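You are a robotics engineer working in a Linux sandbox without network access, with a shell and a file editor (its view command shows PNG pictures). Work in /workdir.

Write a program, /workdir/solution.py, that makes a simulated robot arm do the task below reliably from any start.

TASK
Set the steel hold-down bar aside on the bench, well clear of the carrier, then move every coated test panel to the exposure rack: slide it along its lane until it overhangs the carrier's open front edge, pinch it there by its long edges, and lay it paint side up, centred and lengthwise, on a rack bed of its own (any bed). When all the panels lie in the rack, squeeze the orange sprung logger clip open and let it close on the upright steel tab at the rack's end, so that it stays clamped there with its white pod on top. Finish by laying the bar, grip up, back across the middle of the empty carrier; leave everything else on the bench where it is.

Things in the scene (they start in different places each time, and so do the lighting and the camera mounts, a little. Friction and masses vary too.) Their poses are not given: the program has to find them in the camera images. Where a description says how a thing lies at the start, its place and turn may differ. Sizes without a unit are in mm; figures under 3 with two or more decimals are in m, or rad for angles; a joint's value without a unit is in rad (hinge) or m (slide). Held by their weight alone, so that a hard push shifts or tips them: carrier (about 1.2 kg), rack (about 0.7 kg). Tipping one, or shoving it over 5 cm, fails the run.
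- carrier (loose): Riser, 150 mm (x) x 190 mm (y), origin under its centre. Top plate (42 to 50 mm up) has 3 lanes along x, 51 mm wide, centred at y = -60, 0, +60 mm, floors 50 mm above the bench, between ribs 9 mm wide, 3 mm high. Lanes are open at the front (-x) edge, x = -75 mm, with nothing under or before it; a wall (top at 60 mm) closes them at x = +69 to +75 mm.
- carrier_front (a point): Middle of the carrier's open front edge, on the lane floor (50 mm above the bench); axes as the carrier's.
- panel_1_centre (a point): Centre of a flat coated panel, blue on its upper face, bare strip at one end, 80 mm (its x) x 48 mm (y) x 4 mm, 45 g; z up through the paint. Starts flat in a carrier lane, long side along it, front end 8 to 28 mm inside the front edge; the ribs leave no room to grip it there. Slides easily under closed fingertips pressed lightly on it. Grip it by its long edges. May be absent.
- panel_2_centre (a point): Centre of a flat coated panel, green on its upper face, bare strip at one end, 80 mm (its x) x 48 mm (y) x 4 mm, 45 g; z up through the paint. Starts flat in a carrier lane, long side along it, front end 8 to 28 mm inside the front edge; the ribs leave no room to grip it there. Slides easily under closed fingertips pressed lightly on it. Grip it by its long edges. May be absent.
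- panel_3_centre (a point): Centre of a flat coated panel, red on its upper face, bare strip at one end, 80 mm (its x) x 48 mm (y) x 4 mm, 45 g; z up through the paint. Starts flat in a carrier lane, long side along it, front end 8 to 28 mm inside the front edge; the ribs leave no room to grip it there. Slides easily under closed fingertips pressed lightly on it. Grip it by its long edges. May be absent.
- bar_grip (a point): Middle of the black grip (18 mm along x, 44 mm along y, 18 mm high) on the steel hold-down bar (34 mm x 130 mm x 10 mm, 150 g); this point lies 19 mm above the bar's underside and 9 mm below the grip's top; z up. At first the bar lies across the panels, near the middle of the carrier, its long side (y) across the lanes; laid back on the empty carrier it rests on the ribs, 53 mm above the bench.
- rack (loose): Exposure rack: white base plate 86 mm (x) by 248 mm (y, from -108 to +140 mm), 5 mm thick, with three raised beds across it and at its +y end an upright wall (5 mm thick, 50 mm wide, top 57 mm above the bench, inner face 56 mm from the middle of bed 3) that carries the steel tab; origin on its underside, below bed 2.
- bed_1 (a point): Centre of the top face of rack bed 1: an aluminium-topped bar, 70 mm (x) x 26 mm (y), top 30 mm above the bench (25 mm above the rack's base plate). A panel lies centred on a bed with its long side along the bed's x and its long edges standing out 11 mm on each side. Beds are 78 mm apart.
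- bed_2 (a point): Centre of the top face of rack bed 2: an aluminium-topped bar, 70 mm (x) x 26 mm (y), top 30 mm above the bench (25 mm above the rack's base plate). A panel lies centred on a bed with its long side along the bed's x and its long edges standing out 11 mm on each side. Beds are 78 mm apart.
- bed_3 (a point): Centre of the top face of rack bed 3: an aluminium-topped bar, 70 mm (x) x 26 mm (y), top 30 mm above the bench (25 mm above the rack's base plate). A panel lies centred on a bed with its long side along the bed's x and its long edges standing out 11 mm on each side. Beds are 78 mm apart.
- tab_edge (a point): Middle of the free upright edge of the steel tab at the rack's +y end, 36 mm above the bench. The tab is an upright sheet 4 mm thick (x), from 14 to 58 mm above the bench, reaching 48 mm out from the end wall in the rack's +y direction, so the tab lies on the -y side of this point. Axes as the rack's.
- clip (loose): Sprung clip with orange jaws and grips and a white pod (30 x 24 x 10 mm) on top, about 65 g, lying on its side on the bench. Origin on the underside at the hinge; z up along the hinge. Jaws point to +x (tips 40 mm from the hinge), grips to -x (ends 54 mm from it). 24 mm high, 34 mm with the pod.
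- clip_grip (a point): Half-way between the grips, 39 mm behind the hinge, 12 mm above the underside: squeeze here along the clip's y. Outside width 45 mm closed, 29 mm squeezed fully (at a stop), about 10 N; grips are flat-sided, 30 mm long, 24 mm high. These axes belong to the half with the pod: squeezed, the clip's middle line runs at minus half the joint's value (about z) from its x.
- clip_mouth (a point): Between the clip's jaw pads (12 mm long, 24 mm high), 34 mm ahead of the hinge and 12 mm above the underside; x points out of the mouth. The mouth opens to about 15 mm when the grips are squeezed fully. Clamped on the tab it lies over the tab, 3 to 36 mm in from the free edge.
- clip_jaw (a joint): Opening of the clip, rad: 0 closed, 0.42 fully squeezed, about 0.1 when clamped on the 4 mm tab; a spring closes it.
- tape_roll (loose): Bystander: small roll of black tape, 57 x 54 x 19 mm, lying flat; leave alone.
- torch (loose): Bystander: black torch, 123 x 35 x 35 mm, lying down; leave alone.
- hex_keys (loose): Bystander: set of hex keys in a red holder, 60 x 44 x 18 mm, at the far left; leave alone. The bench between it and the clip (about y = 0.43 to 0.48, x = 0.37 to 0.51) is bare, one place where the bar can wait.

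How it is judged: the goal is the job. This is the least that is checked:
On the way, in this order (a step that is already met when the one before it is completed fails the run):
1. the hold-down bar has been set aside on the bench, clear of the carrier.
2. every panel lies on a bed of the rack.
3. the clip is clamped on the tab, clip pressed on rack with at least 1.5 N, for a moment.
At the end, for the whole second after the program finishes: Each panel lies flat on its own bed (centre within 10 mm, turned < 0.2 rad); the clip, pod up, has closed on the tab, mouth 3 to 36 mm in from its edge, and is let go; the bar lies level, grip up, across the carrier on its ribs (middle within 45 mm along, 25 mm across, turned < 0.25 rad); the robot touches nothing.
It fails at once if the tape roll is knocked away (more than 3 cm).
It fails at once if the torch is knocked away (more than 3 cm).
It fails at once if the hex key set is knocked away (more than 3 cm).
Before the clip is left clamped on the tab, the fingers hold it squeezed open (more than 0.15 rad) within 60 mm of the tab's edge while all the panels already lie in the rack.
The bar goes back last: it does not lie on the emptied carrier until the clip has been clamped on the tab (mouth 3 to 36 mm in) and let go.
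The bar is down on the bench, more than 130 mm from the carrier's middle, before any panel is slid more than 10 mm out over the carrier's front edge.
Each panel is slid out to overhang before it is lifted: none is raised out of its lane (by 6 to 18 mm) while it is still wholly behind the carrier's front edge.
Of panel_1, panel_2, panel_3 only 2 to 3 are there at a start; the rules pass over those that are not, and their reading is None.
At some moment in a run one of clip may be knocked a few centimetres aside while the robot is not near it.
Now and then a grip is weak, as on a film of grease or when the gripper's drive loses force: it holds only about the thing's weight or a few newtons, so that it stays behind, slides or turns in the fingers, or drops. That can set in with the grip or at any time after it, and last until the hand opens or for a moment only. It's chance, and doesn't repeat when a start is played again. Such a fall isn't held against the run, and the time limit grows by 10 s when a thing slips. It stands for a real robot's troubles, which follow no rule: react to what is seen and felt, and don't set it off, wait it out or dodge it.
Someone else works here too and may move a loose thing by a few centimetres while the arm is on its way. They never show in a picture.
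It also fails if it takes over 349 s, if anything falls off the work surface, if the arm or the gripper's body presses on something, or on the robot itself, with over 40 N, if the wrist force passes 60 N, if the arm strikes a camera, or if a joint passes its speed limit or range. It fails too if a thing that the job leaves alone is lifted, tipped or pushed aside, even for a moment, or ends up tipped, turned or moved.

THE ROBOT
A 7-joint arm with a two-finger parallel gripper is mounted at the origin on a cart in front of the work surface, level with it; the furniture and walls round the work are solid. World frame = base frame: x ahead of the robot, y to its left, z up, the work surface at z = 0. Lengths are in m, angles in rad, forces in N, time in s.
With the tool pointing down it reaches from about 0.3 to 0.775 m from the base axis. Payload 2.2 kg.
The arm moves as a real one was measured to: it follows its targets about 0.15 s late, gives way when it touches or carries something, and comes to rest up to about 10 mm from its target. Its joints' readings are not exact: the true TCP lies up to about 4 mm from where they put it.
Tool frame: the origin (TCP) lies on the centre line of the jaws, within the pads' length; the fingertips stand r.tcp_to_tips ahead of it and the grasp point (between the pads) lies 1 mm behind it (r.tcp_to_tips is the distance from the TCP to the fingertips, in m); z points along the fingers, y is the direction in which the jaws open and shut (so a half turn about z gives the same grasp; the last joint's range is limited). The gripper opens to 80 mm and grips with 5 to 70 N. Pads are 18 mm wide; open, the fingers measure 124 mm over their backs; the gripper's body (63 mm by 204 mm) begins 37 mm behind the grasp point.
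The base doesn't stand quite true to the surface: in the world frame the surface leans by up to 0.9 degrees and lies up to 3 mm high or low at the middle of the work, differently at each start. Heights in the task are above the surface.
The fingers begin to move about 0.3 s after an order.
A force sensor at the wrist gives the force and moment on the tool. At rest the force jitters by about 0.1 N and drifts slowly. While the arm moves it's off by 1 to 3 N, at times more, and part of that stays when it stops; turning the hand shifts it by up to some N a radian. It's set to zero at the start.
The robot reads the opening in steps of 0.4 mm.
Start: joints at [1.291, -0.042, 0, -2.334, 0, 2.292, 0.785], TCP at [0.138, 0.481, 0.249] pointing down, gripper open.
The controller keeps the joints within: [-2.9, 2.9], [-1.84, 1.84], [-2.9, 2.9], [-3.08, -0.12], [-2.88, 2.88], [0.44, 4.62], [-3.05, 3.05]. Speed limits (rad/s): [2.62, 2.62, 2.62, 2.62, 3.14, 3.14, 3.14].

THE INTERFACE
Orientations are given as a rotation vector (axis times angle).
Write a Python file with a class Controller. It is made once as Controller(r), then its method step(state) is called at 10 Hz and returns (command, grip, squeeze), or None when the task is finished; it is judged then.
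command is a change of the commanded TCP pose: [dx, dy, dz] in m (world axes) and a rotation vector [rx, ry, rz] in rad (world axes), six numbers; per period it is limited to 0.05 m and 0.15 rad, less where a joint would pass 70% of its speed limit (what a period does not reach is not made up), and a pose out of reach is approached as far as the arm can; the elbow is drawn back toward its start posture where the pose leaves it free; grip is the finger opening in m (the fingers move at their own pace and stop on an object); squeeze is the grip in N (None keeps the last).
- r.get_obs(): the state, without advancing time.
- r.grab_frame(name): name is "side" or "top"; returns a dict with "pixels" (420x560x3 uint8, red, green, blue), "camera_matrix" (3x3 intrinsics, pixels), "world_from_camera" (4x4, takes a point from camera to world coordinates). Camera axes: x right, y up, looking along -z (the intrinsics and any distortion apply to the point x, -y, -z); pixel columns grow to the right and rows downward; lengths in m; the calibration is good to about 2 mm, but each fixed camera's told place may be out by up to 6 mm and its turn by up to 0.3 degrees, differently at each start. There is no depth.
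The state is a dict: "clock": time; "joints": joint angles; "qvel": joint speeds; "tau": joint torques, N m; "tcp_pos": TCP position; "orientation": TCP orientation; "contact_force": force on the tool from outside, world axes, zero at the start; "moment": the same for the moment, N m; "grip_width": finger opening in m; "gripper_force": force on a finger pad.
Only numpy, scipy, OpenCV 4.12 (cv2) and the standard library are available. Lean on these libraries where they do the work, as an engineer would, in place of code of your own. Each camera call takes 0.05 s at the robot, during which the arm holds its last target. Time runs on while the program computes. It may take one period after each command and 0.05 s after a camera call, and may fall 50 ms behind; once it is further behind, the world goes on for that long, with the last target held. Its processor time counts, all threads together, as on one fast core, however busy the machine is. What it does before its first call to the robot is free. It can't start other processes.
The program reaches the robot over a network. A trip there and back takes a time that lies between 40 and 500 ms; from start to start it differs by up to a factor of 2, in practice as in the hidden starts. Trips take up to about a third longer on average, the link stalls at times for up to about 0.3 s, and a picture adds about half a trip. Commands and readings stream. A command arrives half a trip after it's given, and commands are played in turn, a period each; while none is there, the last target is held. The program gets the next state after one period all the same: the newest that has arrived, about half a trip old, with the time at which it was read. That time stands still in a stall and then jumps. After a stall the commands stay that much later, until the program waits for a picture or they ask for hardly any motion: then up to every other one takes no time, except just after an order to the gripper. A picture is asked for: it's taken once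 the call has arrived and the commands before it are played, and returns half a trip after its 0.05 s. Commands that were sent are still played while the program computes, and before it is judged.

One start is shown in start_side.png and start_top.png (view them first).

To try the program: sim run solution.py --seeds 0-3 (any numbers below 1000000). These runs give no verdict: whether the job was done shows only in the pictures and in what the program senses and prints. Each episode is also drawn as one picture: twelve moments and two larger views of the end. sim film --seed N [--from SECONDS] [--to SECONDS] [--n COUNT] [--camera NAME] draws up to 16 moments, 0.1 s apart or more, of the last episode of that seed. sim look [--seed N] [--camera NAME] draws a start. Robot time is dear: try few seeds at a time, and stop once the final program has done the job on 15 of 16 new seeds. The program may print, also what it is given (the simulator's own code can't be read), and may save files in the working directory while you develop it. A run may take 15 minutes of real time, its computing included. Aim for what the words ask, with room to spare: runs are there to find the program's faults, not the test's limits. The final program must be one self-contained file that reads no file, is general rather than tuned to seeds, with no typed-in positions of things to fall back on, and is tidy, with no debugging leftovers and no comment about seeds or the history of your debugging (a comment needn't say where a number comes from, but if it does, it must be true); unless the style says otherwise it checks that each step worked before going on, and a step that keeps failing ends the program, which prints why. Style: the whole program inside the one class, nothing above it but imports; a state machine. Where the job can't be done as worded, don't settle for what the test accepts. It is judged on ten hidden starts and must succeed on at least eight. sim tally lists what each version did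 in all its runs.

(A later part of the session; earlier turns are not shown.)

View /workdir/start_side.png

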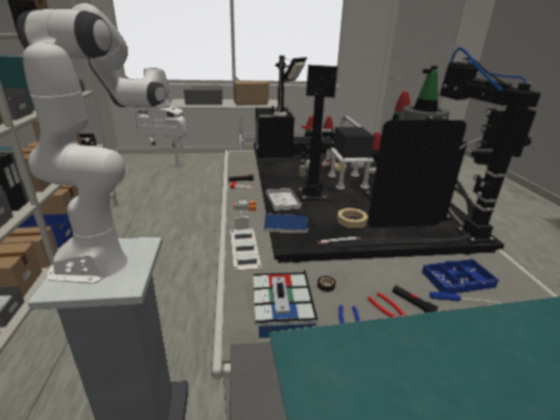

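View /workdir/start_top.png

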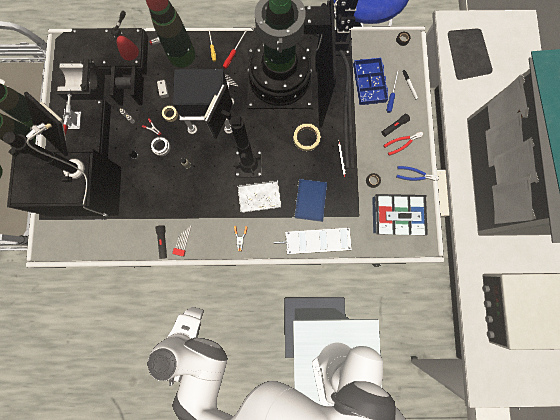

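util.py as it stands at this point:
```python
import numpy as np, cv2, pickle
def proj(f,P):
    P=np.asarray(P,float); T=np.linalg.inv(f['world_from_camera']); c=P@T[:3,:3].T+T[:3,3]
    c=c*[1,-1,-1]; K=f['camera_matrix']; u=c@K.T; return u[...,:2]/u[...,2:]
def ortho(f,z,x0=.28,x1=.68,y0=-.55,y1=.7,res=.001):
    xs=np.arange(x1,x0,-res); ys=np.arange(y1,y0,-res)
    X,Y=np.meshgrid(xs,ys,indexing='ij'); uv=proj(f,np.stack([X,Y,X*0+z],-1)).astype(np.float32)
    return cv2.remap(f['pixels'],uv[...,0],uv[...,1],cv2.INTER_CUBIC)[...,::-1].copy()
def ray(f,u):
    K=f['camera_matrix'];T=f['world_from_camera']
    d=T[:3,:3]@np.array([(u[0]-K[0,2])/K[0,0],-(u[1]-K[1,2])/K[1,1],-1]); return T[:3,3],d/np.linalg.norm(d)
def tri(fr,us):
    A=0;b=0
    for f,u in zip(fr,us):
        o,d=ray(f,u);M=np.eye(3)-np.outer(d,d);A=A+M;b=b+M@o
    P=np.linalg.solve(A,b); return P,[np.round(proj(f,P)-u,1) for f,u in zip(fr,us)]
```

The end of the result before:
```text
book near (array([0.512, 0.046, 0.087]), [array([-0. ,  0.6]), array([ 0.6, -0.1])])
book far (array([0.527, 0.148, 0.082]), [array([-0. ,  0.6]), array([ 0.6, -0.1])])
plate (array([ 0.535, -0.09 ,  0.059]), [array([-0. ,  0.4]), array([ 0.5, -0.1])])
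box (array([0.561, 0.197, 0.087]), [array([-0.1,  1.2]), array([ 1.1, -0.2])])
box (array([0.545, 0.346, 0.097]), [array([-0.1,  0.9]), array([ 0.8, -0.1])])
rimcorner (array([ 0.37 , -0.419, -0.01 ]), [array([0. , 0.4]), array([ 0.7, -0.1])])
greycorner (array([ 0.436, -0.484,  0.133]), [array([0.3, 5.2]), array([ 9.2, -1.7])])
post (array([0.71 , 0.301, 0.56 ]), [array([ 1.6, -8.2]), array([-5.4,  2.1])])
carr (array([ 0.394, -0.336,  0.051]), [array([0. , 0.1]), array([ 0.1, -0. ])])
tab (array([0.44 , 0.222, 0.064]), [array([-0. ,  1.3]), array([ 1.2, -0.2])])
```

```bash
cd /workdir; cat > probe2.py <<'E'
import numpy as np, pickle
from scipy.spatial.transform import Rotation as Rot
class Controller:
    def __init__(s,r):
        s.r=r; s.o=r.get_obs(); s.p=s.o['tcp_pos'].copy(); s.R=Rot.from_rotvec(s.o['orientation']); s.g=0.08
        s.log=[]; s.pics=[]; s.gen=s.main(); s.tag=''
    def step(s,st):
        s.o=st
        try: p,R=next(s.gen)
        except StopIteration:
            pickle.dump((s.log,s.pics),open('/workdir/data/probe2.pkl','wb')); return None
        c=np.r_[p-s.p,(R*s.R.inv()).as_rotvec()]; s.p=p.copy(); s.R=R
        s.log.append((s.tag,st,p.copy(),R.as_rotvec(),s.g))
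        return c,s.g,20
    def move(s,p,yaw,v=.25):
        R=Rot.from_euler('z',yaw)*Rot.from_euler('x',np.pi); p0=s.p.copy(); R0=s.R; p=np.array(p); w=(R*R0.inv()).as_rotvec()
        n=int(max(np.linalg.norm(p-p0)/v,np.linalg.norm(w)/.8)*10)+4
        for i in range(1,n+1):
            t=i/n; t=t*t*(3-2*t); yield p0+(p-p0)*t,Rot.from_rotvec(w*t)*R0
    def wait(s,n):
        for i in range(n): yield s.p,s.R
    def snap(s):
        s.pics.append((s.o,[s.r.grab_frame(k) for k in ('top','side')]))
    def touch(s,name,x,y,z,yaw=0,lim=.04):
        s.tag='move'
        yield from s.move([x,y,.16],yaw); yield from s.move([x,y,z],yaw); yield from s.wait(6)
        f0=s.o['contact_force'].copy(); s.tag=name
        for i in range(int(lim/.002)):
            yield s.p+[0,0,-.002],s.R
            if s.o['contact_force'][2]-f0[2]>4: break
        yield from s.wait(6)
        print(name,s.o['tcp_pos'].round(4),s.p.round(4),(s.o['contact_force']-f0).round(2))
        s.tag='move'
        yield from s.move([x,y,.16],yaw)
    def main(s):
        s.snap(); s.tag='move'
        yield from s.move([.42,.2,.2],0)
        for p,yaw in (([.44,-.27,.13],0),([.44,-.27,.13],np.pi/2),([.43,.05,.10],0),([.45,.29,.12],np.pi/2)):
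            yield from s.move(p,yaw); s.tag='rest'; yield from s.wait(12); s.snap()
            s.g=0.08-s.g; yield from s.wait(14); s.snap(); s.tag='move'
        s.g=0
        yield from s.touch('bench',.44,.46,.03,lim=.05)
        yield from s.touch('plate',.57,.43,.085,lim=.05)
        yield from s.touch('box',.58,.3,.125,lim=.055)
        yield from s.touch('book',.55,.095,.115,lim=.05)
E
sim run probe2.py --seeds 0; python3 - <<'E'
from util import *
np.set_printoptions(precision=4,suppress=True,linewidth=200)
log,pics=pickle.load(open('data/probe2.pkl','rb'))
from scipy.spatial.transform import Rotation as Rot
for i,(t,st,p,R,g) in enumerate(log):
    if 30<i<125 or t in('bench','box'): print(i,t,'%.2f'%st['clock'],p*1e3//1,((st['tcp_pos']-p)*1e3).round(1),(Rot.from_rotvec(st['orientation'])*Rot.from_rotvec(R).inv()).as_rotvec().round(3),st['contact_force'].round(1),g,round(st['grip_width'],4),round(st['gripper_force'],1))
ims=[]
for o,fr in pics[1:]:
    row=[]
    for f in fr:
        u=proj(f,o['tcp_pos']).round().astype(int)
        row.append(cv2.resize(f['pixels'][u[1]-50:u[1]+40,u[0]-50:u[0]+50,::-1],None,fx=4,fy=4,interpolation=cv2.INTER_CUBIC))
    ims.append(np.hstack(row))
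cv2.imwrite('z1.png',np.vstack([np.hstack(ims[i:i+2]) for i in range(0,8,2)]))
E
```

View /workdir/z1.png

```text
seed 0: ran (51.19 s)
  peaks (forces smoothed over 0.04 s; joint_speed as a share of its limit): {'wrist_N': 14.08, 'joint_speed': 0.47}; upsets: ['clip knocked at 44.5 s']
  printed:
    bench [0.4351 0.4538 0.0151] [ 0.44  0.46 -0.  ] [-3.05 -4.26 12.97]
    plate [0.5636 0.4257 0.0852] [0.57  0.43  0.071] [-3.37 -3.05 11.26]
    box [0.5743 0.2981 0.0858] [0.58  0.3   0.073] [-3.31 -1.68  9.7 ]
    book [0.5443 0.0948 0.092 ] [0.55  0.095 0.081] [-3.81 -1.45  8.79]
seed 0 drawn, picture: /workdir/pics/film_15_0.png
1 run
31 move 3.63 [430. -51. 162.] [ -3.1 128.9  14.2] [-0.01   0.034 -0.03 ] [ 0.5 -2.  -2.5] 0.08 0.0801 0.0
32 move 3.74 [431. -81. 158.] [ -3.6 128.4  14.8] [-0.007  0.033 -0.032] [ 1.7 -2.9 -0.3] 0.08 0.0801 0.0
33 move 3.83 [ 433. -111.  153.] [ -4.8 131.   16.5] [-0.003  0.031 -0.033] [ 3.1 -2.4  0.5] 0.08 0.0801 0.0
34 move 3.94 [ 434. -139.  149.] [ -6.6 127.1  18.7] [ 0.001  0.026 -0.032] [ 1.3 -1.  -1.9] 0.08 0.0801 0.0
35 move 4.04 [ 435. -166.  145.] [ -8.7 123.6  21.3] [ 0.003  0.02  -0.03 ] [ 2.1 -2.4  1.5] 0.08 0.0801 0.0
36 move 4.14 [ 436. -191.  141.] [-11.7 118.2  22. ] [ 0.001  0.014 -0.025] [ 1.7 -4.9 -0.9] 0.08 0.0801 0.0
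37 move 4.24 [ 437. -214.  138.] [-13.7 111.6  21.6] [ 0.001  0.01  -0.023] [ 2.  -3.   0.9] 0.08 0.0801 0.0
38 move 4.34 [ 438. -233.  135.] [-13.9 103.1  21. ] [ 0.002  0.007 -0.022] [ 1.1 -3.  -0.9] 0.08 0.0801 0.0
39 move 4.43 [ 439. -249.  133.] [-13.3  94.6  20.1] [ 0.002  0.005 -0.021] [ 0.7 -2.2 -0.1] 0.08 0.0801 0.0
40 move 4.54 [ 439. -260.  131.] [-12.5  79.2  17.7] [ 0.001  0.005 -0.02 ] [ 2.9 -0.9 -0.9] 0.08 0.0801 0.0
41 move 4.63 [ 439. -268.  130.] [-11.9  64.9  15.5] [-0.002  0.005 -0.019] [ 3.  -2.1 -0.5] 0.08 0.0801 0.0
42 move 4.74 [ 440. -270.  130.] [-10.9  44.7  12.2] [-0.006  0.005 -0.018] [ 2.1 -3.7  0.6] 0.08 0.0801 0.0
43 rest 4.83 [ 440. -270.  130.] [-9.7 29.3  9.3] [-0.009  0.004 -0.016] [ 1.9 -2.8 -0.6] 0.08 0.0801 0.0
44 rest 4.94 [ 440. -270.  130.] [-8.  15.3  6.2] [-0.012  0.004 -0.014] [ 2.9 -2.5  0.8] 0.08 0.0801 0.0
45 rest 5.04 [ 440. -270.  130.] [-6.7  6.7  3.9] [-0.013  0.004 -0.012] [ 1.6 -3.3 -0.6] 0.08 0.0801 0.0
46 rest 5.13 [ 440. -270.  130.] [-5.5  2.8  2.3] [-0.014  0.005 -0.011] [ 1.  -2.9 -0.8] 0.08 0.0801 0.0
47 rest 5.23 [ 440. -270.  130.] [-4.3  2.4  1.4] [-0.012  0.004 -0.01 ] [ 2.  -2.7  0.1] 0.08 0.0801 0.0
48 rest 5.34 [ 440. -270.  130.] [-3.2  3.5  1.1] [-0.008  0.002 -0.009] [ 2.  -2.   0.1] 0.08 0.0801 0.0
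49 rest 5.44 [ 440. -270.  130.] [-2.8  4.   0.7] [-0.005  0.001 -0.009] [ 1.5 -1.8  0.3] 0.08 0.0801 0.0
50 rest 5.54 [ 440. -270.  130.] [-2.6  4.   0.3] [-0.003 -0.    -0.009] [ 1.9 -2.2 -0. ] 0.08 0.0801 0.0
51 rest 5.64 [ 440. -270.  130.] [-2.4  4.   0.1] [-0.    -0.001 -0.01 ] [ 1.6 -2.  -0. ] 0.08 0.0801 0.0
52 rest 5.74 [ 440. -270.  130.] [-2.1  4.1 -0.2] [ 0.003 -0.003 -0.011] [ 2.2 -2.2  0.3] 0.08 0.0801 0.0
53 rest 5.84 [ 440. -270.  130.] [-1.8  4.3 -0.5] [ 0.005 -0.004 -0.011] [ 2.2 -2.3 -0.1] 0.08 0.0801 0.0
54 rest 5.94 [ 440. -270.  130.] [-1.7  4.3 -0.7] [ 0.006 -0.004 -0.009] [ 2.1 -1.9 -0.1] 0.08 0.0801 0.0
55 rest 6.04 [ 440. -270.  130.] [-1.6  4.1 -0.9] [ 0.006 -0.004 -0.007] [ 2.1 -2.1  0.2] 0.0 0.0801 0.0
56 rest 6.77 [ 440. -270.  130.] [-1.3  3.7 -1.6] [ 0.009 -0.003  0.002] [ 1.9 -2.   0. ] 0.0 0.0801 0.0
57 rest 6.87 [ 440. -270.  130.] [-1.3  3.7 -1.6] [ 0.009 -0.003  0.002] [ 1.8 -1.9 -0.1] 0.0 0.0801 0.0
58 rest 6.96 [ 440. -270.  130.] [-1.3  3.7 -1.6] [ 0.009 -0.003  0.003] [ 1.7 -1.8  0. ] 0.0 0.0801 0.0
59 rest 7.06 [ 440. -270.  130.] [-1.3  3.8 -1.7] [ 0.009 -0.003  0.004] [ 1.9 -1.9  0.1] 0.0 0.0801 0.0
60 rest 7.16 [ 440. -270.  130.] [-1.2  3.8 -1.8] [ 0.009 -0.003  0.005] [ 1.9 -1.6  0.3] 0.0 0.0798 0.0
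61 rest 7.27 [ 440. -270.  130.] [-1.3  3.6 -2. ] [ 0.009 -0.002  0.006] [ 1.4 -1.7 -0.2] 0.0 0.0714 0.0
62 rest 7.37 [ 440. -270.  130.] [-1.2  3.5 -2.1] [ 0.009 -0.002  0.006] [ 1.8 -1.7 -0.2] 0.0 0.062 0.0
63 rest 7.47 [ 440. -270.  130.] [-1.2  3.5 -2.3] [ 0.009 -0.002  0.006] [ 1.8 -2.1 -0. ] 0.0 0.0518 0.0
64 rest 7.56 [ 440. -270.  130.] [-1.1  3.5 -2.4] [ 0.009 -0.001  0.006] [ 2.1 -2.  -0.1] 0.0 0.0427 0.0
65 rest 7.67 [ 440. -270.  130.] [-1.1  3.4 -2.5] [ 0.009 -0.001  0.006] [ 1.9 -1.8 -0.4] 0.0 0.0318 0.0
66 rest 7.77 [ 440. -270.  130.] [-1.   3.4 -2.6] [ 0.01  -0.001  0.006] [ 2.  -1.9  0. ] 0.0 0.0219 0.0
67 rest 7.86 [ 440. -270.  130.] [-1.   3.4 -2.7] [ 0.01  -0.001  0.006] [ 1.9 -1.9  0. ] 0.0 0.0129 0.0
68 rest 7.96 [ 440. -270.  130.] [-0.9  3.4 -2.8] [ 0.01  -0.001  0.006] [ 1.9 -1.9 -0. ] 0.0 0.003 0.0
69 move 8.06 [ 440. -270.  130.] [-0.9  3.3 -2.8] [ 0.01  -0.    -0.003] [ 2.1 -1.8 -0.2] 0.0 0.0004 0.0
70 move 8.78 [ 440. -270.  130.] [-0.7  3.2 -3.1] [ 0.011 -0.    -0.028] [ 2.1 -1.8 -0.1] 0.0 0.0004 0.0
71 move 8.88 [ 440. -270.  130.] [-0.7  3.2 -3.1] [ 0.011  0.    -0.068] [ 1.9 -2.2 -0.2] 0.0 0.0004 0.0
72 move 8.98 [ 440. -270.  130.] [-0.7  3.2 -3.1] [ 0.011  0.    -0.12 ] [ 1.7 -2.1  0.4] 0.0 0.0004 0.0
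73 move 9.07 [ 440. -270.  130.] [-0.7  3.3 -3.1] [ 0.01   0.001 -0.182] [ 1.8 -2.1  0.2] 0.0 0.0004 0.0
74 move 9.18 [ 440. -270.  130.] [-0.5  3.6 -3.2] [ 0.008  0.003 -0.249] [ 1.8 -2.1  0.1] 0.0 0.0004 0.0
75 move 9.28 [ 440. -270.  130.] [-0.3  3.9 -3.3] [ 0.007  0.004 -0.311] [ 2.  -1.7  0.5] 0.0 0.0004 0.0
76 move 9.38 [ 440. -270.  130.] [-0.2  3.9 -3.4] [ 0.007  0.004 -0.358] [ 1.9 -1.9  0.3] 0.0 0.0004 0.0
77 move 9.45 [ 440. -270.  130.] [-0.3  3.8 -3.4] [ 0.007  0.005 -0.419] [ 1.9 -1.6  0.5] 0.0 0.0004 0.0
78 move 9.57 [ 440. -270.  130.] [-0.3  3.6 -3.5] [ 0.007  0.005 -0.438] [ 2.3 -1.7 -0.3] 0.0 0.0004 0.0
79 move 9.68 [ 440. -270.  130.] [-0.2  3.5 -3.6] [ 0.008  0.005 -0.465] [ 2.3 -1.6  0.3] 0.0 0.0004 0.0
80 move 9.78 [ 440. -270.  130.] [-0.2  3.4 -3.6] [ 0.008  0.005 -0.51 ] [ 1.6 -1.2 -0. ] 0.0 0.0004 0.0
81 move 9.88 [ 440. -270.  130.] [-0.   3.6 -3.7] [ 0.008  0.005 -0.533] [ 1.2 -1.4 -0.2] 0.0 0.0004 0.0
82 move 9.98 [ 440. -270.  130.] [ 0.1  3.7 -3.8] [ 0.008  0.005 -0.544] [ 0.3  0.1 -0.6] 0.0 0.0004 0.0
83 move 10.08 [ 440. -270.  130.] [ 0.1  3.6 -3.8] [ 0.009  0.005 -0.544] [ 1.7 -0.1 -0. ] 0.0 0.0004 0.0
84 move 10.18 [ 440. -270.  130.] [ 0.1  3.5 -3.8] [ 0.009  0.005 -0.543] [0.9 0.3 0.2] 0.0 0.0004 0.0
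85 move 10.28 [ 440. -270.  130.] [ 0.1  3.4 -3.8] [ 0.009  0.005 -0.516] [ 0.5 -0.8 -0.1] 0.0 0.0004 0.0
86 move 10.38 [ 440. -270.  130.] [ 0.2  3.5 -3.8] [ 0.01   0.005 -0.499] [ 0.9 -0.8 -0.4] 0.0 0.0004 0.0
87 move 10.47 [ 440. -270.  130.] [ 0.2  3.5 -3.8] [ 0.01   0.005 -0.464] [ 1.2 -0.2  0.6] 0.0 0.0004 0.0
88 move 10.58 [ 440. -270.  130.] [ 0.3  3.5 -3.8] [ 0.01   0.004 -0.413] [ 0.3 -0.4  0.6] 0.0 0.0004 0.0
89 move 10.68 [ 440. -270.  130.] [ 0.3  3.5 -3.7] [ 0.011  0.004 -0.363] [ 0.9 -0.2  1.4] 0.0 0.0004 0.0
90 move 10.78 [ 440. -270.  130.] [ 0.3  3.5 -3.7] [ 0.011  0.003 -0.304] [-1.1 -1.   0.1] 0.0 0.0004 0.0
91 move 10.88 [ 440. -270.  130.] [ 0.3  3.5 -3.7] [ 0.011  0.003 -0.243] [-0.4 -0.5  0.1] 0.0 0.0004 0.0
92 rest 10.98 [ 440. -270.  130.] [ 0.4  3.5 -3.6] [ 0.011  0.002 -0.171] [ 0.1 -0.2  0. ] 0.0 0.0004 0.0
93 rest 11.07 [ 440. -270.  130.] [ 0.4  3.5 -3.6] [ 0.011  0.002 -0.12 ] [-0.6  0.2 -0.6] 0.0 0.0004 0.0
94 rest 11.18 [ 440. -270.  130.] [ 0.4  3.6 -3.6] [ 0.012  0.002 -0.074] [-1.   0.4 -0.5] 0.0 0.0004 0.0
95 rest 11.28 [ 440. -270.  130.] [ 0.4  3.5 -3.6] [ 0.012  0.001 -0.046] [-0.9 -0.1  0. ] 0.0 0.0004 0.0
96 rest 11.38 [ 440. -270.  130.] [ 0.4  3.5 -3.6] [ 0.012  0.001 -0.031] [-1.  -0.1 -0. ] 0.0 0.0004 0.0
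97 rest 11.48 [ 440. -270.  130.] [ 0.4  3.6 -3.6] [ 0.012  0.001 -0.025] [-0.7  0.3 -0.3] 0.0 0.0004 0.0
98 rest 11.58 [ 440. -270.  130.] [ 0.4  3.5 -3.6] [ 0.012  0.001 -0.023] [-0.6  0.1 -0.1] 0.0 0.0004 0.0
99 rest 11.68 [ 440. -270.  130.] [ 0.4  3.6 -3.6] [ 0.012  0.001 -0.021] [-0.8 -0.3  0.1] 0.0 0.0004 0.0
100 rest 11.78 [ 440. -270.  130.] [ 0.4  3.5 -3.6] [ 0.012  0.001 -0.021] [-0.3  0.1  0. ] 0.0 0.0004 0.0
101 rest 11.88 [ 440. -270.  130.] [ 0.4  3.5 -3.6] [ 0.012  0.001 -0.02 ] [-0.8  0.1 -0. ] 0.0 0.0004 0.0
102 rest 11.98 [ 440. -270.  130.] [ 0.4  3.6 -3.6] [ 0.012  0.001 -0.02 ] [-0.4  0.2  0.1] 0.0 0.0004 0.0
103 rest 12.08 [ 440. -270.  130.] [ 0.4  3.5 -3.6] [ 0.012  0.001 -0.02 ] [-0.7  0.1  0.1] 0.0 0.0004 0.0
104 rest 12.18 [ 440. -270.  130.] [ 0.4  3.5 -3.6] [ 0.012  0.001 -0.019] [-0.6  0.3  0.1] 0.08 0.0004 0.0
105 rest 12.96 [ 440. -270.  130.] [ 0.4  3.5 -3.6] [ 0.012  0.001 -0.018] [-0.5  0.2  0.1] 0.08 0.0004 0.0
106 rest 13.06 [ 440. -270.  130.] [ 0.4  3.5 -3.6] [ 0.012  0.001 -0.018] [-0.6  0.1 -0.2] 0.08 0.0004 0.0
107 rest 13.16 [ 440. -270.  130.] [ 0.4  3.5 -3.6] [ 0.012  0.001 -0.018] [-0.7  0.   0.1] 0.08 0.0004 0.0
108 rest 13.26 [ 440. -270.  130.] [ 0.4  3.5 -3.6] [ 0.012  0.001 -0.018] [-0.4  0.1  0. ] 0.08 0.0004 0.0
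109 rest 13.36 [ 440. -270.  130.] [ 0.4  3.6 -3.6] [ 0.012  0.001 -0.018] [-0.7  0.4 -0. ] 0.08 0.0011 0.0
110 rest 13.46 [ 440. -270.  130.] [ 0.4  3.5 -3.6] [ 0.012  0.001 -0.018] [-0.7  0.3 -0. ] 0.08 0.0091 0.0
111 rest 13.55 [ 440. -270.  130.] [ 0.3  3.4 -3.6] [ 0.012  0.001 -0.018] [-0.7  0.2  0. ] 0.08 0.0178 0.0
112 rest 13.66 [ 440. -270.  130.] [ 0.2  3.3 -3.6] [ 0.012  0.001 -0.018] [-0.4 -0.   0.1] 0.08 0.0287 0.0
113 rest 13.76 [ 440. -270.  130.] [ 0.1  3.1 -3.6] [ 0.011  0.001 -0.018] [-0.6  0.1  0. ] 0.08 0.0386 0.0
114 rest 13.86 [ 440. -270.  130.] [ 0.   3.  -3.6] [ 0.011  0.001 -0.018] [-0.9 -0.  -0.1] 0.08 0.0488 0.0
115 rest 13.96 [ 440. -270.  130.] [-0.   2.9 -3.6] [ 0.011  0.001 -0.018] [-1.1  0.1  0.5] 0.08 0.0586 0.0
116 rest 14.06 [ 440. -270.  130.] [-0.1  2.8 -3.6] [ 0.011  0.001 -0.017] [-0.7  0.3  0.2] 0.08 0.0688 0.0
117 rest 14.16 [ 440. -270.  130.] [-0.1  2.8 -3.6] [ 0.011  0.002 -0.017] [-0.5  0.1  0.1] 0.08 0.0775 0.0
118 move 14.26 [ 439. -269.  129.] [-0.   1.  -3.4] [ 0.011  0.002 -0.008] [-0.7  0.1 -0. ] 0.08 0.0798 0.0
119 move 14.99 [ 439. -264.  129.] [ 0.1 -4.2 -3. ] [0.01  0.002 0.017] [-0.4  0.2  0.1] 0.08 0.0801 0.0
120 move 15.09 [ 439. -256.  128.] [  0.3 -12.2  -2.2] [0.01  0.002 0.057] [-0.8  0.2  0.2] 0.08 0.0801 0.0
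121 move 15.18 [ 439. -245.  127.] [  0.7 -23.   -1.2] [0.01  0.002 0.11 ] [-0.8  0.3  0.1] 0.08 0.0801 0.0
122 move 15.29 [ 438. -232.  126.] [  1.5 -35.4   0. ] [0.01  0.001 0.175] [-1.   0.3 -0.2] 0.08 0.0801 0.0
123 move 15.39 [ 438. -217.  124.] [  3.1 -48.    1.2] [0.011 0.002 0.245] [-0.3 -1.4  0.7] 0.08 0.0801 0.0
124 move 15.48 [ 437. -200.  123.] [  4.4 -58.9   1.3] [0.013 0.005 0.307] [-1.  -0.6  1. ] 0.08 0.0801 0.0
254 bench 31.16 [440. 460.  27.] [-4.  -7.   1.8] [-0.03   0.001  0.018] [ 1.9 -1.5 -0.7] 0 0.0004 0.0
255 bench 31.25 [440. 460.  25.] [-2.7 -5.8  5. ] [-0.026 -0.001  0.018] [ 2.4 -1.6 -0.5] 0 0.0004 0.0
256 bench 31.36 [440. 460.  23.] [-2.1 -5.   7.7] [-0.024 -0.001  0.017] [ 2.  -1.8  0.3] 0 0.0004 0.0
257 bench 31.46 [440. 460.  21.] [-2.2 -4.9  9.7] [-0.023 -0.     0.016] [ 1.7 -1.8  0.2] 0 0.0004 0.0
258 bench 31.56 [440. 460.  19.] [-2.3 -4.8 11.7] [-0.022  0.     0.016] [ 1.9 -1.9  0.2] 0 0.0004 0.0
259 bench 31.66 [440. 460.  17.] [-2.4 -4.7 13.6] [-0.022  0.001  0.015] [ 1.9 -1.8 -0.2] 0 0.0004 0.0
260 bench 31.76 [440. 460.  15.] [-2.5 -4.7 15.6] [-0.021  0.002  0.014] [ 1.7 -1.6  0.3] 0 0.0004 0.0
261 bench 31.85 [440. 460.  13.] [-2.8 -4.8 17. ] [-0.021  0.003  0.014] [ 1.8 -1.1  0.4] 0 0.0004 0.0
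262 bench 31.96 [440. 460.  11.] [-3.5 -5.3 17.2] [-0.022  0.006  0.013] [ 1.6 -1.6 -0.1] 0 0.0004 0.0
263 bench 32.06 [440. 460.   9.] [-4.1 -5.9 17. ] [-0.023  0.008  0.013] [ 1.7 -1.3  0.6] 0 0.0004 0.0
264 bench 32.16 [440. 460.   7.] [-4.4 -6.1 16.8] [-0.023  0.009  0.012] [ 1.8 -1.6  0.7] 0 0.0004 0.0
265 bench 32.25 [440. 460.   5.] [-4.7 -6.3 17. ] [-0.023  0.009  0.012] [ 2.2 -1.8 -0.5] 0 0.0004 0.0
266 bench 32.36 [440. 460.   3.] [-4.8 -6.3 17. ] [-0.022  0.009  0.011] [ 2.  -1.9 -0.2] 0 0.0004 0.0
267 bench 32.46 [440. 460.   1.] [-4.9 -6.3 17.1] [-0.022  0.01   0.011] [ 1.6 -1.6  0.6] 0 0.0004 0.0
268 bench 32.56 [440. 460.  -1.] [-4.9 -6.3 17.1] [-0.021  0.01   0.011] [ 1.9 -1.7  0.2] 0 0.0004 0.0
269 bench 32.66 [440. 460.  -1.] [-4.9 -6.2 15.2] [-0.021  0.01   0.01 ] [-2.4 -7.  15.2] 0 0.0004 8.7
270 bench 32.76 [440. 460.  -1.] [-4.8 -6.1 15.3] [-0.02   0.011  0.01 ] [-0.2 -4.3  5.9] 0 0.0004 2.8
271 bench 32.86 [440. 460.  -1.] [-4.8 -6.1 15.3] [-0.02   0.011  0.01 ] [-0.5 -4.4  6.9] 0 0.0004 3.3
272 bench 32.96 [440. 460.  -1.] [-4.8 -6.1 15.2] [-0.019  0.012  0.009] [-0.5 -5.   8.1] 0 0.0004 4.2
273 bench 33.06 [440. 460.  -1.] [-4.8 -6.1 15.1] [-0.019  0.012  0.009] [-1.3 -5.4 10.4] 0 0.0004 5.1
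274 bench 33.15 [440. 460.  -1.] [-4.9 -6.2 15.1] [-0.019  0.013  0.009] [-1.1 -5.6 12.2] 0 0.0004 6.0
347 box 40.45 [580. 300. 123.] [-4.1 -2.2  1.7] [-0.011  0.016 -0.018] [ 1.8 -1.9 -0. ] 0 0.0004 0.0
348 box 40.56 [580. 300. 121.] [-4.1 -2.1  3.7] [-0.011  0.016 -0.017] [ 2.1 -2.1  0.2] 0 0.0004 0.0
349 box 40.66 [580. 300. 119.] [-4.1 -2.   5.7] [-0.011  0.016 -0.017] [ 2.3 -2.2  0.2] 0 0.0004 0.0
350 box 40.76 [580. 300. 117.] [-4.2 -2.   7.7] [-0.011  0.016 -0.017] [ 2.  -1.9  0.1] 0 0.0004 0.0
351 box 40.85 [580. 300. 114.] [-4.2 -1.9  9.7] [-0.011  0.016 -0.017] [ 1.7 -1.8  0. ] 0 0.0004 0.0
352 box 40.96 [580. 300. 112.] [-4.3 -1.8 11.6] [-0.011  0.016 -0.017] [ 2.2 -2.1  0.5] 0 0.0004 0.0
353 box 41.05 [580. 300. 110.] [-4.5 -1.8 12.6] [-0.011  0.017 -0.017] [ 1.8 -2.3  0.3] 0 0.0004 0.0
354 box 41.16 [580. 300. 108.] [-4.7 -1.8 12.4] [-0.012  0.018 -0.017] [ 2.2 -2.4  0.3] 0 0.0004 0.0
355 box 41.26 [580. 300. 106.] [-4.7 -1.8 11.8] [-0.012  0.018 -0.017] [ 2.3 -2.1  0.2] 0 0.0004 0.0
356 box 41.35 [580. 300. 104.] [-4.7 -1.8 11.7] [-0.012  0.018 -0.017] [ 2.1 -2.  -0.3] 0 0.0004 0.0
357 box 41.45 [580. 300. 102.] [-4.8 -1.8 11.7] [-0.012  0.018 -0.016] [ 2.4 -2.4 -0.3] 0 0.0004 0.0
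358 box 41.55 [580. 300. 100.] [-4.8 -1.7 11.9] [-0.012  0.018 -0.016] [ 1.7 -2.   0.3] 0 0.0004 0.0
359 box 41.65 [580. 300.  98.] [-4.9 -1.7 12. ] [-0.012  0.018 -0.016] [ 1.6 -2.2 -0.2] 0 0.0004 0.0
360 box 41.76 [580. 300.  96.] [-4.9 -1.7 11.9] [-0.012  0.018 -0.016] [ 2.  -1.3  0.1] 0 0.0004 0.0
361 box 41.85 [580. 300.  94.] [-5.  -1.7 12. ] [-0.012  0.018 -0.016] [ 1.  -2.  -0.1] 0 0.0004 0.0
362 box 41.96 [580. 300.  92.] [-5.  -1.7 11.8] [-0.012  0.018 -0.016] [ 1.8 -2.6  0.2] 0 0.0004 0.0
363 box 42.06 [580. 300.  90.] [-5.1 -1.7 11.8] [-0.013  0.018 -0.016] [ 2.5 -2.   0.2] 0 0.0004 0.0
364 box 42.16 [580. 300.  88.] [-5.1 -1.7 11.9] [-0.013  0.018 -0.016] [ 2.2 -2.2  0. ] 0 0.0004 0.0
365 box 42.26 [580. 300.  86.] [-5.2 -1.7 11.9] [-0.013  0.018 -0.016] [ 2.3 -1.8  0.3] 0 0.0004 0.0
366 box 42.36 [580. 300.  84.] [-5.3 -1.7 11.9] [-0.013  0.018 -0.016] [ 2.3 -2.4 -0.3] 0 0.0004 0.0
367 box 42.45 [580. 300.  82.] [-5.4 -1.8 12.1] [-0.012  0.018 -0.016] [ 1.8 -2.3 -0.2] 0 0.0004 0.0
368 box 42.55 [580. 300.  80.] [-5.4 -1.8 12.1] [-0.012  0.018 -0.016] [ 1.5 -2.1  0.3] 0 0.0004 0.0
369 box 42.65 [580. 300.  78.] [-5.5 -1.9 12.1] [-0.012  0.018 -0.016] [ 2.1 -2.6  0.2] 0 0.0004 0.0
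370 box 42.75 [580. 300.  76.] [-5.6 -1.9 12.1] [-0.012  0.018 -0.016] [ 1.7 -1.7 -0.3] 0 0.0004 0.0
371 box 42.86 [580. 300.  74.] [-5.7 -1.9 12. ] [-0.012  0.018 -0.016] [ 2.  -1.5  0. ] 0 0.0004 0.0
372 box 42.95 [580. 300.  72.] [-5.6 -1.9 13.1] [-0.012  0.017 -0.016] [ 1.6 -1.9  2.4] 0 0.0004 0.8
373 box 43.06 [580. 300.  72.] [-5.6 -1.9 13. ] [-0.012  0.017 -0.016] [ 0.1 -2.9  5.5] 0 0.0004 2.7
374 box 43.16 [580. 300.  72.] [-5.6 -1.9 12.9] [-0.011  0.017 -0.016] [-0.4 -3.   6.4] 0 0.0004 3.2
375 box 43.25 [580. 300.  72.] [-5.6 -1.9 12.9] [-0.011  0.017 -0.016] [-0.8 -3.6  8. ] 0 0.0004 4.0
376 box 43.36 [580. 300.  72.] [-5.6 -1.9 12.8] [-0.011  0.017 -0.016] [-1.2 -3.6  9.7] 0 0.0004 4.8
377 box 43.46 [580. 300.  72.] [-5.6 -1.9 12.8] [-0.011  0.018 -0.016] [-1.4 -3.6  9.8] 0 0.0004 4.9
378 box 43.56 [580. 300.  72.] [-5.7 -1.9 12.8] [-0.011  0.018 -0.016] [-1.2 -3.5  9.9] 0 0.0004 4.8
```

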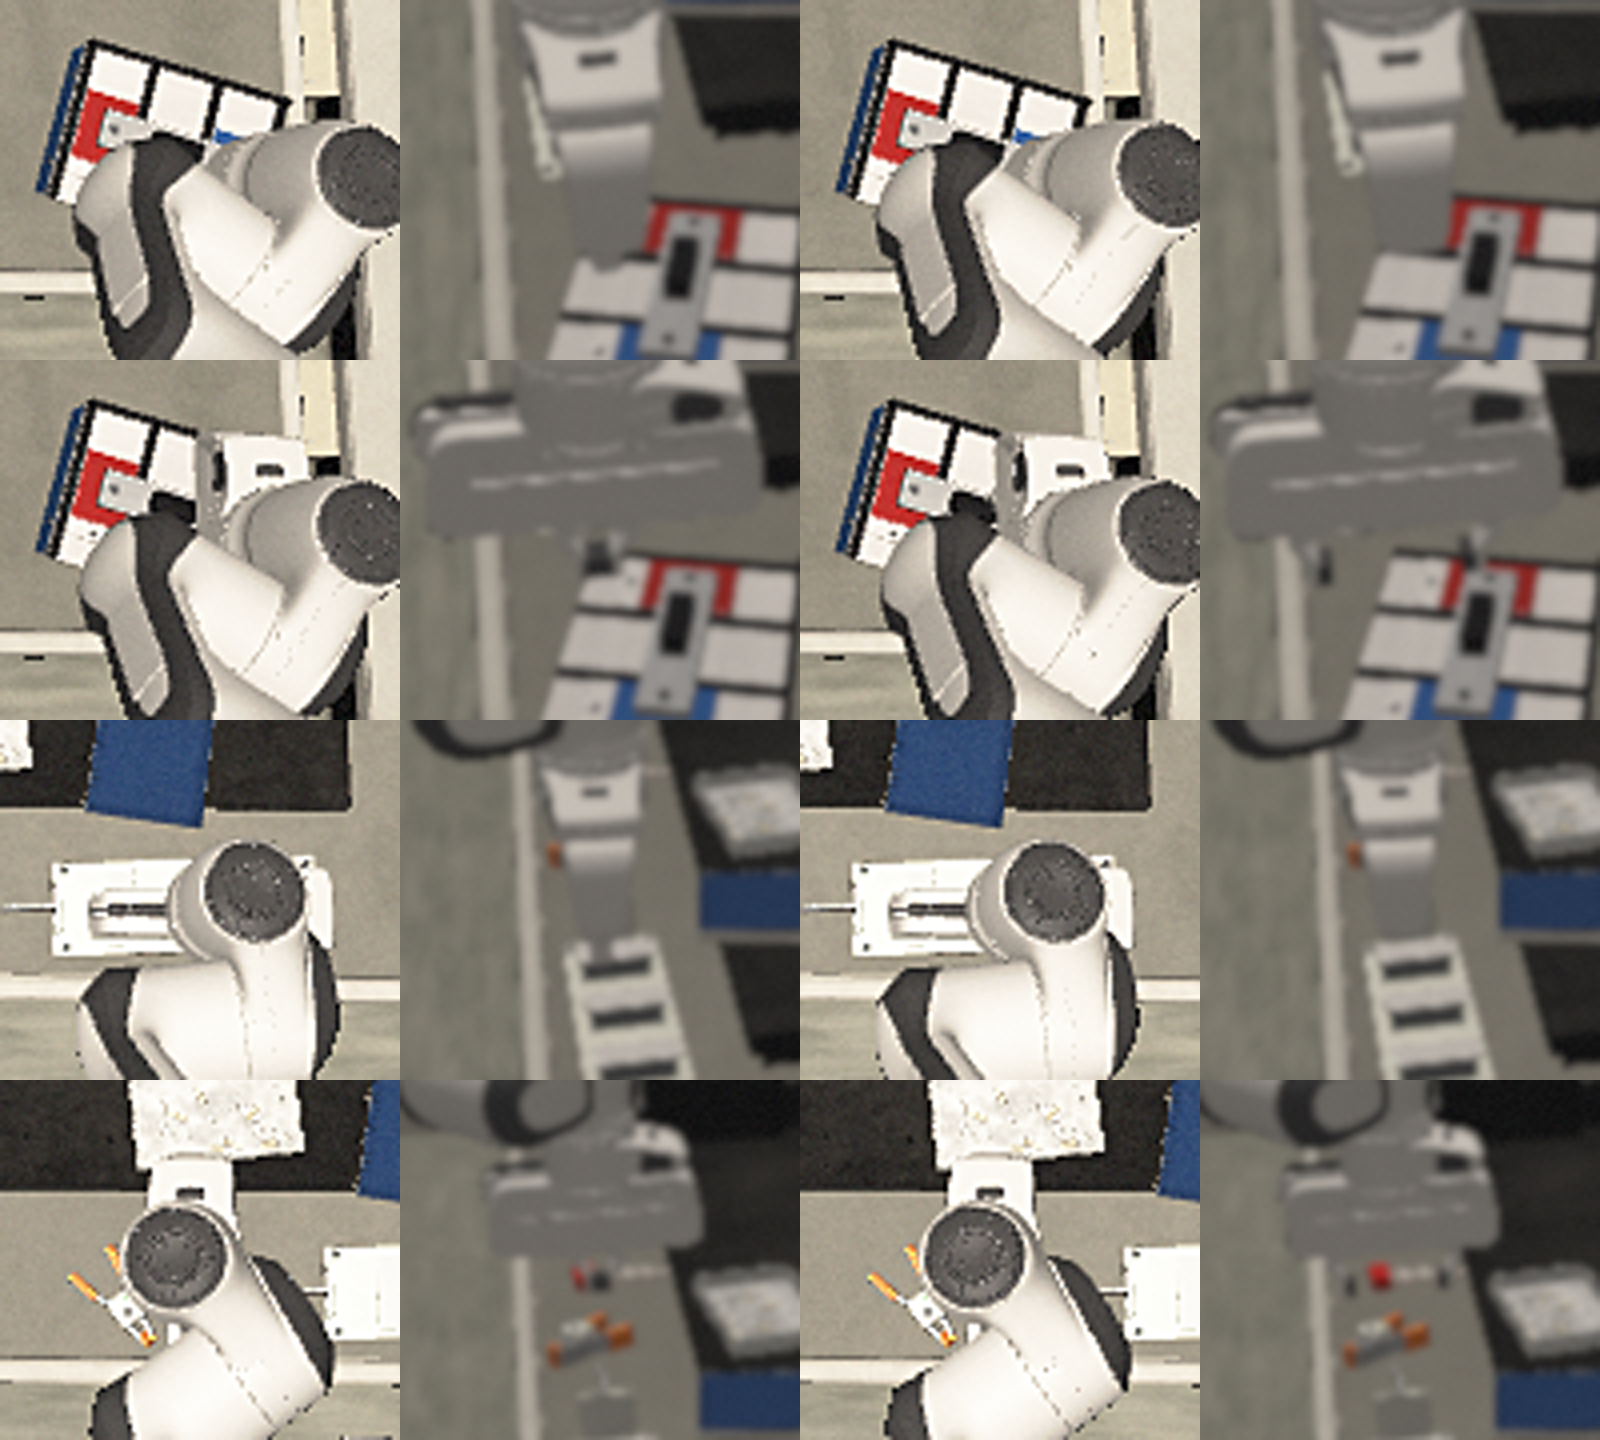

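```bash
cd /workdir; cat > probe3.py <<'E'
import numpy as np, pickle
from collections import deque
from scipy.spatial.transform import Rotation as Rot
class Controller:
    def __init__(s,r):
        s.r=r; s.o=r.get_obs(); s.p=s.o['tcp_pos'].copy(); s.R=Rot.from_rotvec(s.o['orientation']); s.g=0.08
        s.sp=s.p.copy(); s.sR=s.R; s.trim=np.zeros(6); s.hist=deque([(s.p,s.R)],maxlen=6)
        s.log=[]; s.pics=[]; s.gen=s.main(); s.tag=''
    def step(s,st):
        s.o=st; s.mR=Rot.from_rotvec(st['orientation'])
        try: next(s.gen)
        except StopIteration:
            pickle.dump((s.log,s.pics),open('/workdir/data/probe3.pkl','wb')); return None
        s.hist.append((s.p,s.R))
        e=min((p-st['tcp_pos'] for p,R in s.hist),key=np.linalg.norm)
        w=min(((R*s.mR.inv()).as_rotvec() for p,R in s.hist),key=np.linalg.norm)
        if np.linalg.norm(s.hist[0][0]-s.p)<.03 and (s.hist[0][1]*s.R.inv()).magnitude()<.1:
            s.trim[:3]+=.1*np.clip(e,-.005,.005)+.15*np.clip(e,-.0015,.0015)
            s.trim[3:]+=.15*np.clip(w,-.02,.02)
        p=s.p+s.trim[:3]; R=Rot.from_rotvec(s.trim[3:])*s.R
        c=np.r_[p-s.sp,(R*s.sR.inv()).as_rotvec()]; s.sp=p; s.sR=R
        s.log.append((s.tag,st,s.p.copy(),s.R.as_rotvec(),s.trim.copy()))
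        return c,s.g,20
    def move(s,p,yaw,tilt=(0,0),v=.2):
        R=Rot.from_rotvec([*tilt,0])*Rot.from_euler('z',yaw)*Rot.from_euler('x',np.pi); p0=s.p.copy(); R0=s.R; p=np.array(p); w=(R*R0.inv()).as_rotvec()
        n=int(max(np.linalg.norm(p-p0)/v,np.linalg.norm(w)/.7)*10)+4
        for i in range(1,n+1):
            t=i/n; t=t*t*(3-2*t); s.p,s.R=p0+(p-p0)*t,Rot.from_rotvec(w*t)*R0; yield
    def wait(s,n):
        for i in range(n): yield
    def snap(s):
        s.pics.append((s.o,[s.r.grab_frame(k) for k in ('top','side')]))
    def main(s):
        s.snap()
        for p,yaw,tilt in (([.42,.45,.12],0,(0,0)),([.44,.25,.13],1.57,(0,0)),([.44,.25,.17],1.57,(.4,0)),([.44,.25,.17],1.57,(-.4,0)),([.44,.25,.17],0,(0,.35)),([.42,.25,.17],0,(0,-.35)),([.42,.05,.09],0,(0,0)),([.42,.05,.06],0,(0,0)),([.42,.05,.3],0,(0,0)),([.55,-.27,.12],0,(0,0)),([.55,-.27,.09],0,(0,0)),([.42,-.27,.09],0,(0,0))):
            s.tag='move'
            yield from s.move(p,yaw,tilt,v=.2 if np.linalg.norm(s.p-p)>.05 else .03); s.tag='rest'; yield from s.wait(24); s.snap()
E
sim run probe3.py --seeds 1; python3 - <<'E'
from util import *
np.set_printoptions(precision=1,suppress=True,linewidth=250)
log,pics=pickle.load(open('data/probe3.pkl','rb'))
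from scipy.spatial.transform import Rotation as Rot
import itertools
for t,g in itertools.groupby(log,key=lambda l:l[0]):
    g=list(g)
    if t=='rest':
        print(g[0][2]*1e3,g[-1][4]*1e3,(Rot.from_rotvec(g[-1][1]['orientation'])*Rot.from_rotvec(g[-1][3]).inv()).as_rotvec()*1e3)
        print((np.array([l[1]['tcp_pos']-l[2] for l in g[::2]])*1e3).T)
ims=[]
for o,fr in pics[1:]:
    f=fr[0]; R=Rot.from_rotvec(o['orientation'])
    u=proj(f,o['tcp_pos']+R.apply([0,0,-.29])).round().astype(int)
    ims.append(cv2.resize(f['pixels'][u[1]-22:u[1]+23,u[0]-22:u[0]+23,::-1],None,fx=8,fy=8,interpolation=cv2.INTER_CUBIC))
cv2.imwrite('z1.png',np.vstack([np.hstack(ims[i:i+4]) for i in range(0,12,4)]))
E
```

View /workdir/z1.png

```text
seed 1: ran (60.38 s)
  peaks (forces smoothed over 0.04 s; joint_speed as a share of its limit): {'wrist_N': 1.09, 'joint_speed': 0.44}; upsets: ['clip knocked at 41.2 s']
seed 1 drawn, picture: /workdir/pics/film_16_1.png
1 run
[420. 450. 120.] [  4.8   3.6  -1.4   9.4 -19.1  -4.4] [ 4.5  4.5 -4.3]
[[-25.2  -8.5  -2.4  -3.3  -2.9  -2.2  -1.5  -0.7  -0.2   0.2   0.7   1.2]
 [ -6.9  -7.3  -6.5  -4.4  -3.6  -2.5  -1.1   0.3   1.6   2.2   2.1   1.7]
 [ 12.8   4.7   1.8   2.1   1.9   1.    0.1  -0.7  -1.1  -1.   -1.   -1.1]]
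[440. 250. 130.] [  0.3   0.3   1.5   9.5 -19.6  12.2] [-1.2 -2.7  6.3]
[[ 4.7  5.   4.6  3.9  2.6  1.  -0.4 -1.2 -1.2 -0.9 -0.6 -0.6]
 [13.9  5.8  4.3  3.9  3.   2.1  1.2 -0.  -1.4 -2.2 -2.6 -2.3]
 [-5.  -4.3 -3.9 -3.4 -2.2 -0.8  0.3  1.1  1.3  1.2  1.3  1.3]]
[440. 250. 170.] [-2.6  1.6  3.7 17.8  5.5  9.7] [1.  3.7 0.3]
[[ 4.8  5.6  5.1  3.9  2.5  0.9 -0.1 -0.7 -1.1 -1.3 -1.3 -1.7]
 [ 2.2  2.1  1.9  1.2  0.8  0.7 -0.2 -1.1 -1.8 -2.1 -2.  -1.4]
 [-7.8 -4.5 -3.2 -2.3 -1.3 -0.4  0.5  1.1  1.   0.9  0.8  0.8]]
[440. 250. 170.] [  3.   -1.4   0.4 -41.8  -6.   -3.9] [ 2.4  0.1 -0.6]
[[-8.  -6.7 -4.8 -3.2 -2.  -0.8  0.2  0.8  1.   0.7  0.3 -0.2]
 [ 5.1  4.8  4.2  2.   0.5 -0.5 -1.  -0.9 -0.4  0.1  0.5  0.6]
 [ 4.1  3.1  2.5  2.4  1.5  0.4 -0.5 -1.  -1.  -0.7 -0.2  0.3]]
[440. 250. 170.] [ -0.8   1.1   1.9  27.9 -14.4  -9.6] [-19.4  -2.5 -19. ]
[[ 3.7  3.8  4.   3.5  2.8  1.9  0.8 -0.2 -0.9 -1.2 -1.1 -0.7]
 [-3.3 -3.7 -3.7 -2.2 -0.7  0.5  1.2  1.3  0.8  0.2 -0.4 -0.6]
 [ 0.3 -0.2 -0.8 -1.4 -2.2 -2.  -0.9 -0.   0.7  1.   0.8  0.5]]
[420. 250. 170.] [-1.7 -2.5  3.9 -4.3 -9.5 -2.7] [10.7 -4.   1.5]
[[ 5.   1.4  0.4  0.8  1.1  1.   0.7  0.1 -0.3 -0.7 -0.8 -0.8]
 [ 2.   0.9  0.4  0.7  1.   1.1  0.9  0.7  0.5  0.3  0.2  0.2]
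 [-4.5 -4.3 -3.9 -2.7 -1.1 -0.1  0.7  1.   0.9  0.6  0.5  0.5]]
[420.  50.  90.] [ 0.8 -0.4 -0.4 10.7 18.8  6.3] [2.1 4.3 0.2]
[[-3.5 -4.5 -3.3 -2.8 -1.8 -0.7  0.4  1.1  1.3  1.1  1.   1. ]
 [29.2  5.  -3.5 -2.4 -1.6 -0.7  0.2  0.7  0.8  0.6  0.3  0.1]
 [19.2  9.3  5.3  5.   4.1  2.3  0.8 -0.3 -1.3 -1.6 -1.6 -1.7]]
[420.  50.  60.] [  3.2  -1.1  -2.    2.5 -14.3   1.5] [ 2.  -2.3  0.8]
[[-6.4 -4.9 -2.9 -1.3 -0.2  0.7  1.2  1.2  1.2  1.2  1.2  1.2]
 [-0.7 -0.5 -0.2  0.2  0.4  0.4  0.3  0.3  0.3  0.3  0.3  0.3]
 [ 7.8  2.9  0.4 -0.  -0.3 -0.6 -0.6 -0.6 -0.6 -0.6 -0.6 -0.6]]
[420.  50. 300.] [ -2.3  -3.8   5.  -23.    5.9  -9.4] [-3.1  3.  -1.1]
[[  6.9   5.6   4.6   3.2   2.    1.3   0.7  -0.   -0.6  -0.8  -0.8  -0.7]
 [  3.    2.8   2.6   1.9   1.    0.2  -0.5  -0.8  -0.7  -0.4  -0.1   0. ]
 [-35.9 -11.5  -4.7  -5.3  -5.5  -4.4  -3.2  -1.7  -0.4   0.5   1.1   1.2]]
[ 550. -270.  120.] [  6.8  -3.1  -2.2  11.8 -22.6   5.9] [ 6.6 -4.1  4.3]
[[-20.7 -12.2  -8.   -6.2  -5.9  -5.1  -4.   -2.6  -1.1   0.2   1.2   1.8]
 [ 18.4   2.8  -1.4   0.8   2.    2.2   1.4   0.4  -0.4  -0.9  -0.9  -0.5]
 [ 18.9   8.8   5.4   5.3   4.5   3.3   2.    0.7  -0.4  -1.1  -1.2  -1.1]]
[ 550. -270.   90.] [  3.5  -4.   -2.2 -13.1 -14.7  -5.9] [-0.1 -0.3 -0.3]
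[[-0.3 -0.3 -0.   0.1  0.2  0.2  0.  -0.1 -0.1 -0.2 -0.1 -0.1]
 [ 0.4  0.1 -0.2 -0.3 -0.3 -0.1  0.1  0.1  0.1  0.  -0.  -0. ]
 [ 5.5  1.9  1.1  1.2  1.2  0.9  0.3 -0.4 -0.6 -0.7 -0.7 -0.7]]
[ 420. -270.   90.] [ -1.2  -2.3   2.6 -10.9  -9.4  21. ] [-3.2 -4.4  3.7]
[[46.3 15.1  4.3  4.4  4.   2.9  1.7  0.9 -0.1 -0.8 -1.2 -1.3]
 [-5.7 -4.  -2.  -1.7 -0.6  0.3  1.2  1.6  1.1  0.4 -0.3 -0.5]
 [-9.2 -7.8 -5.3 -4.3 -3.7 -2.1 -0.8  0.3  1.1  1.3  1.3  1.3]]
```

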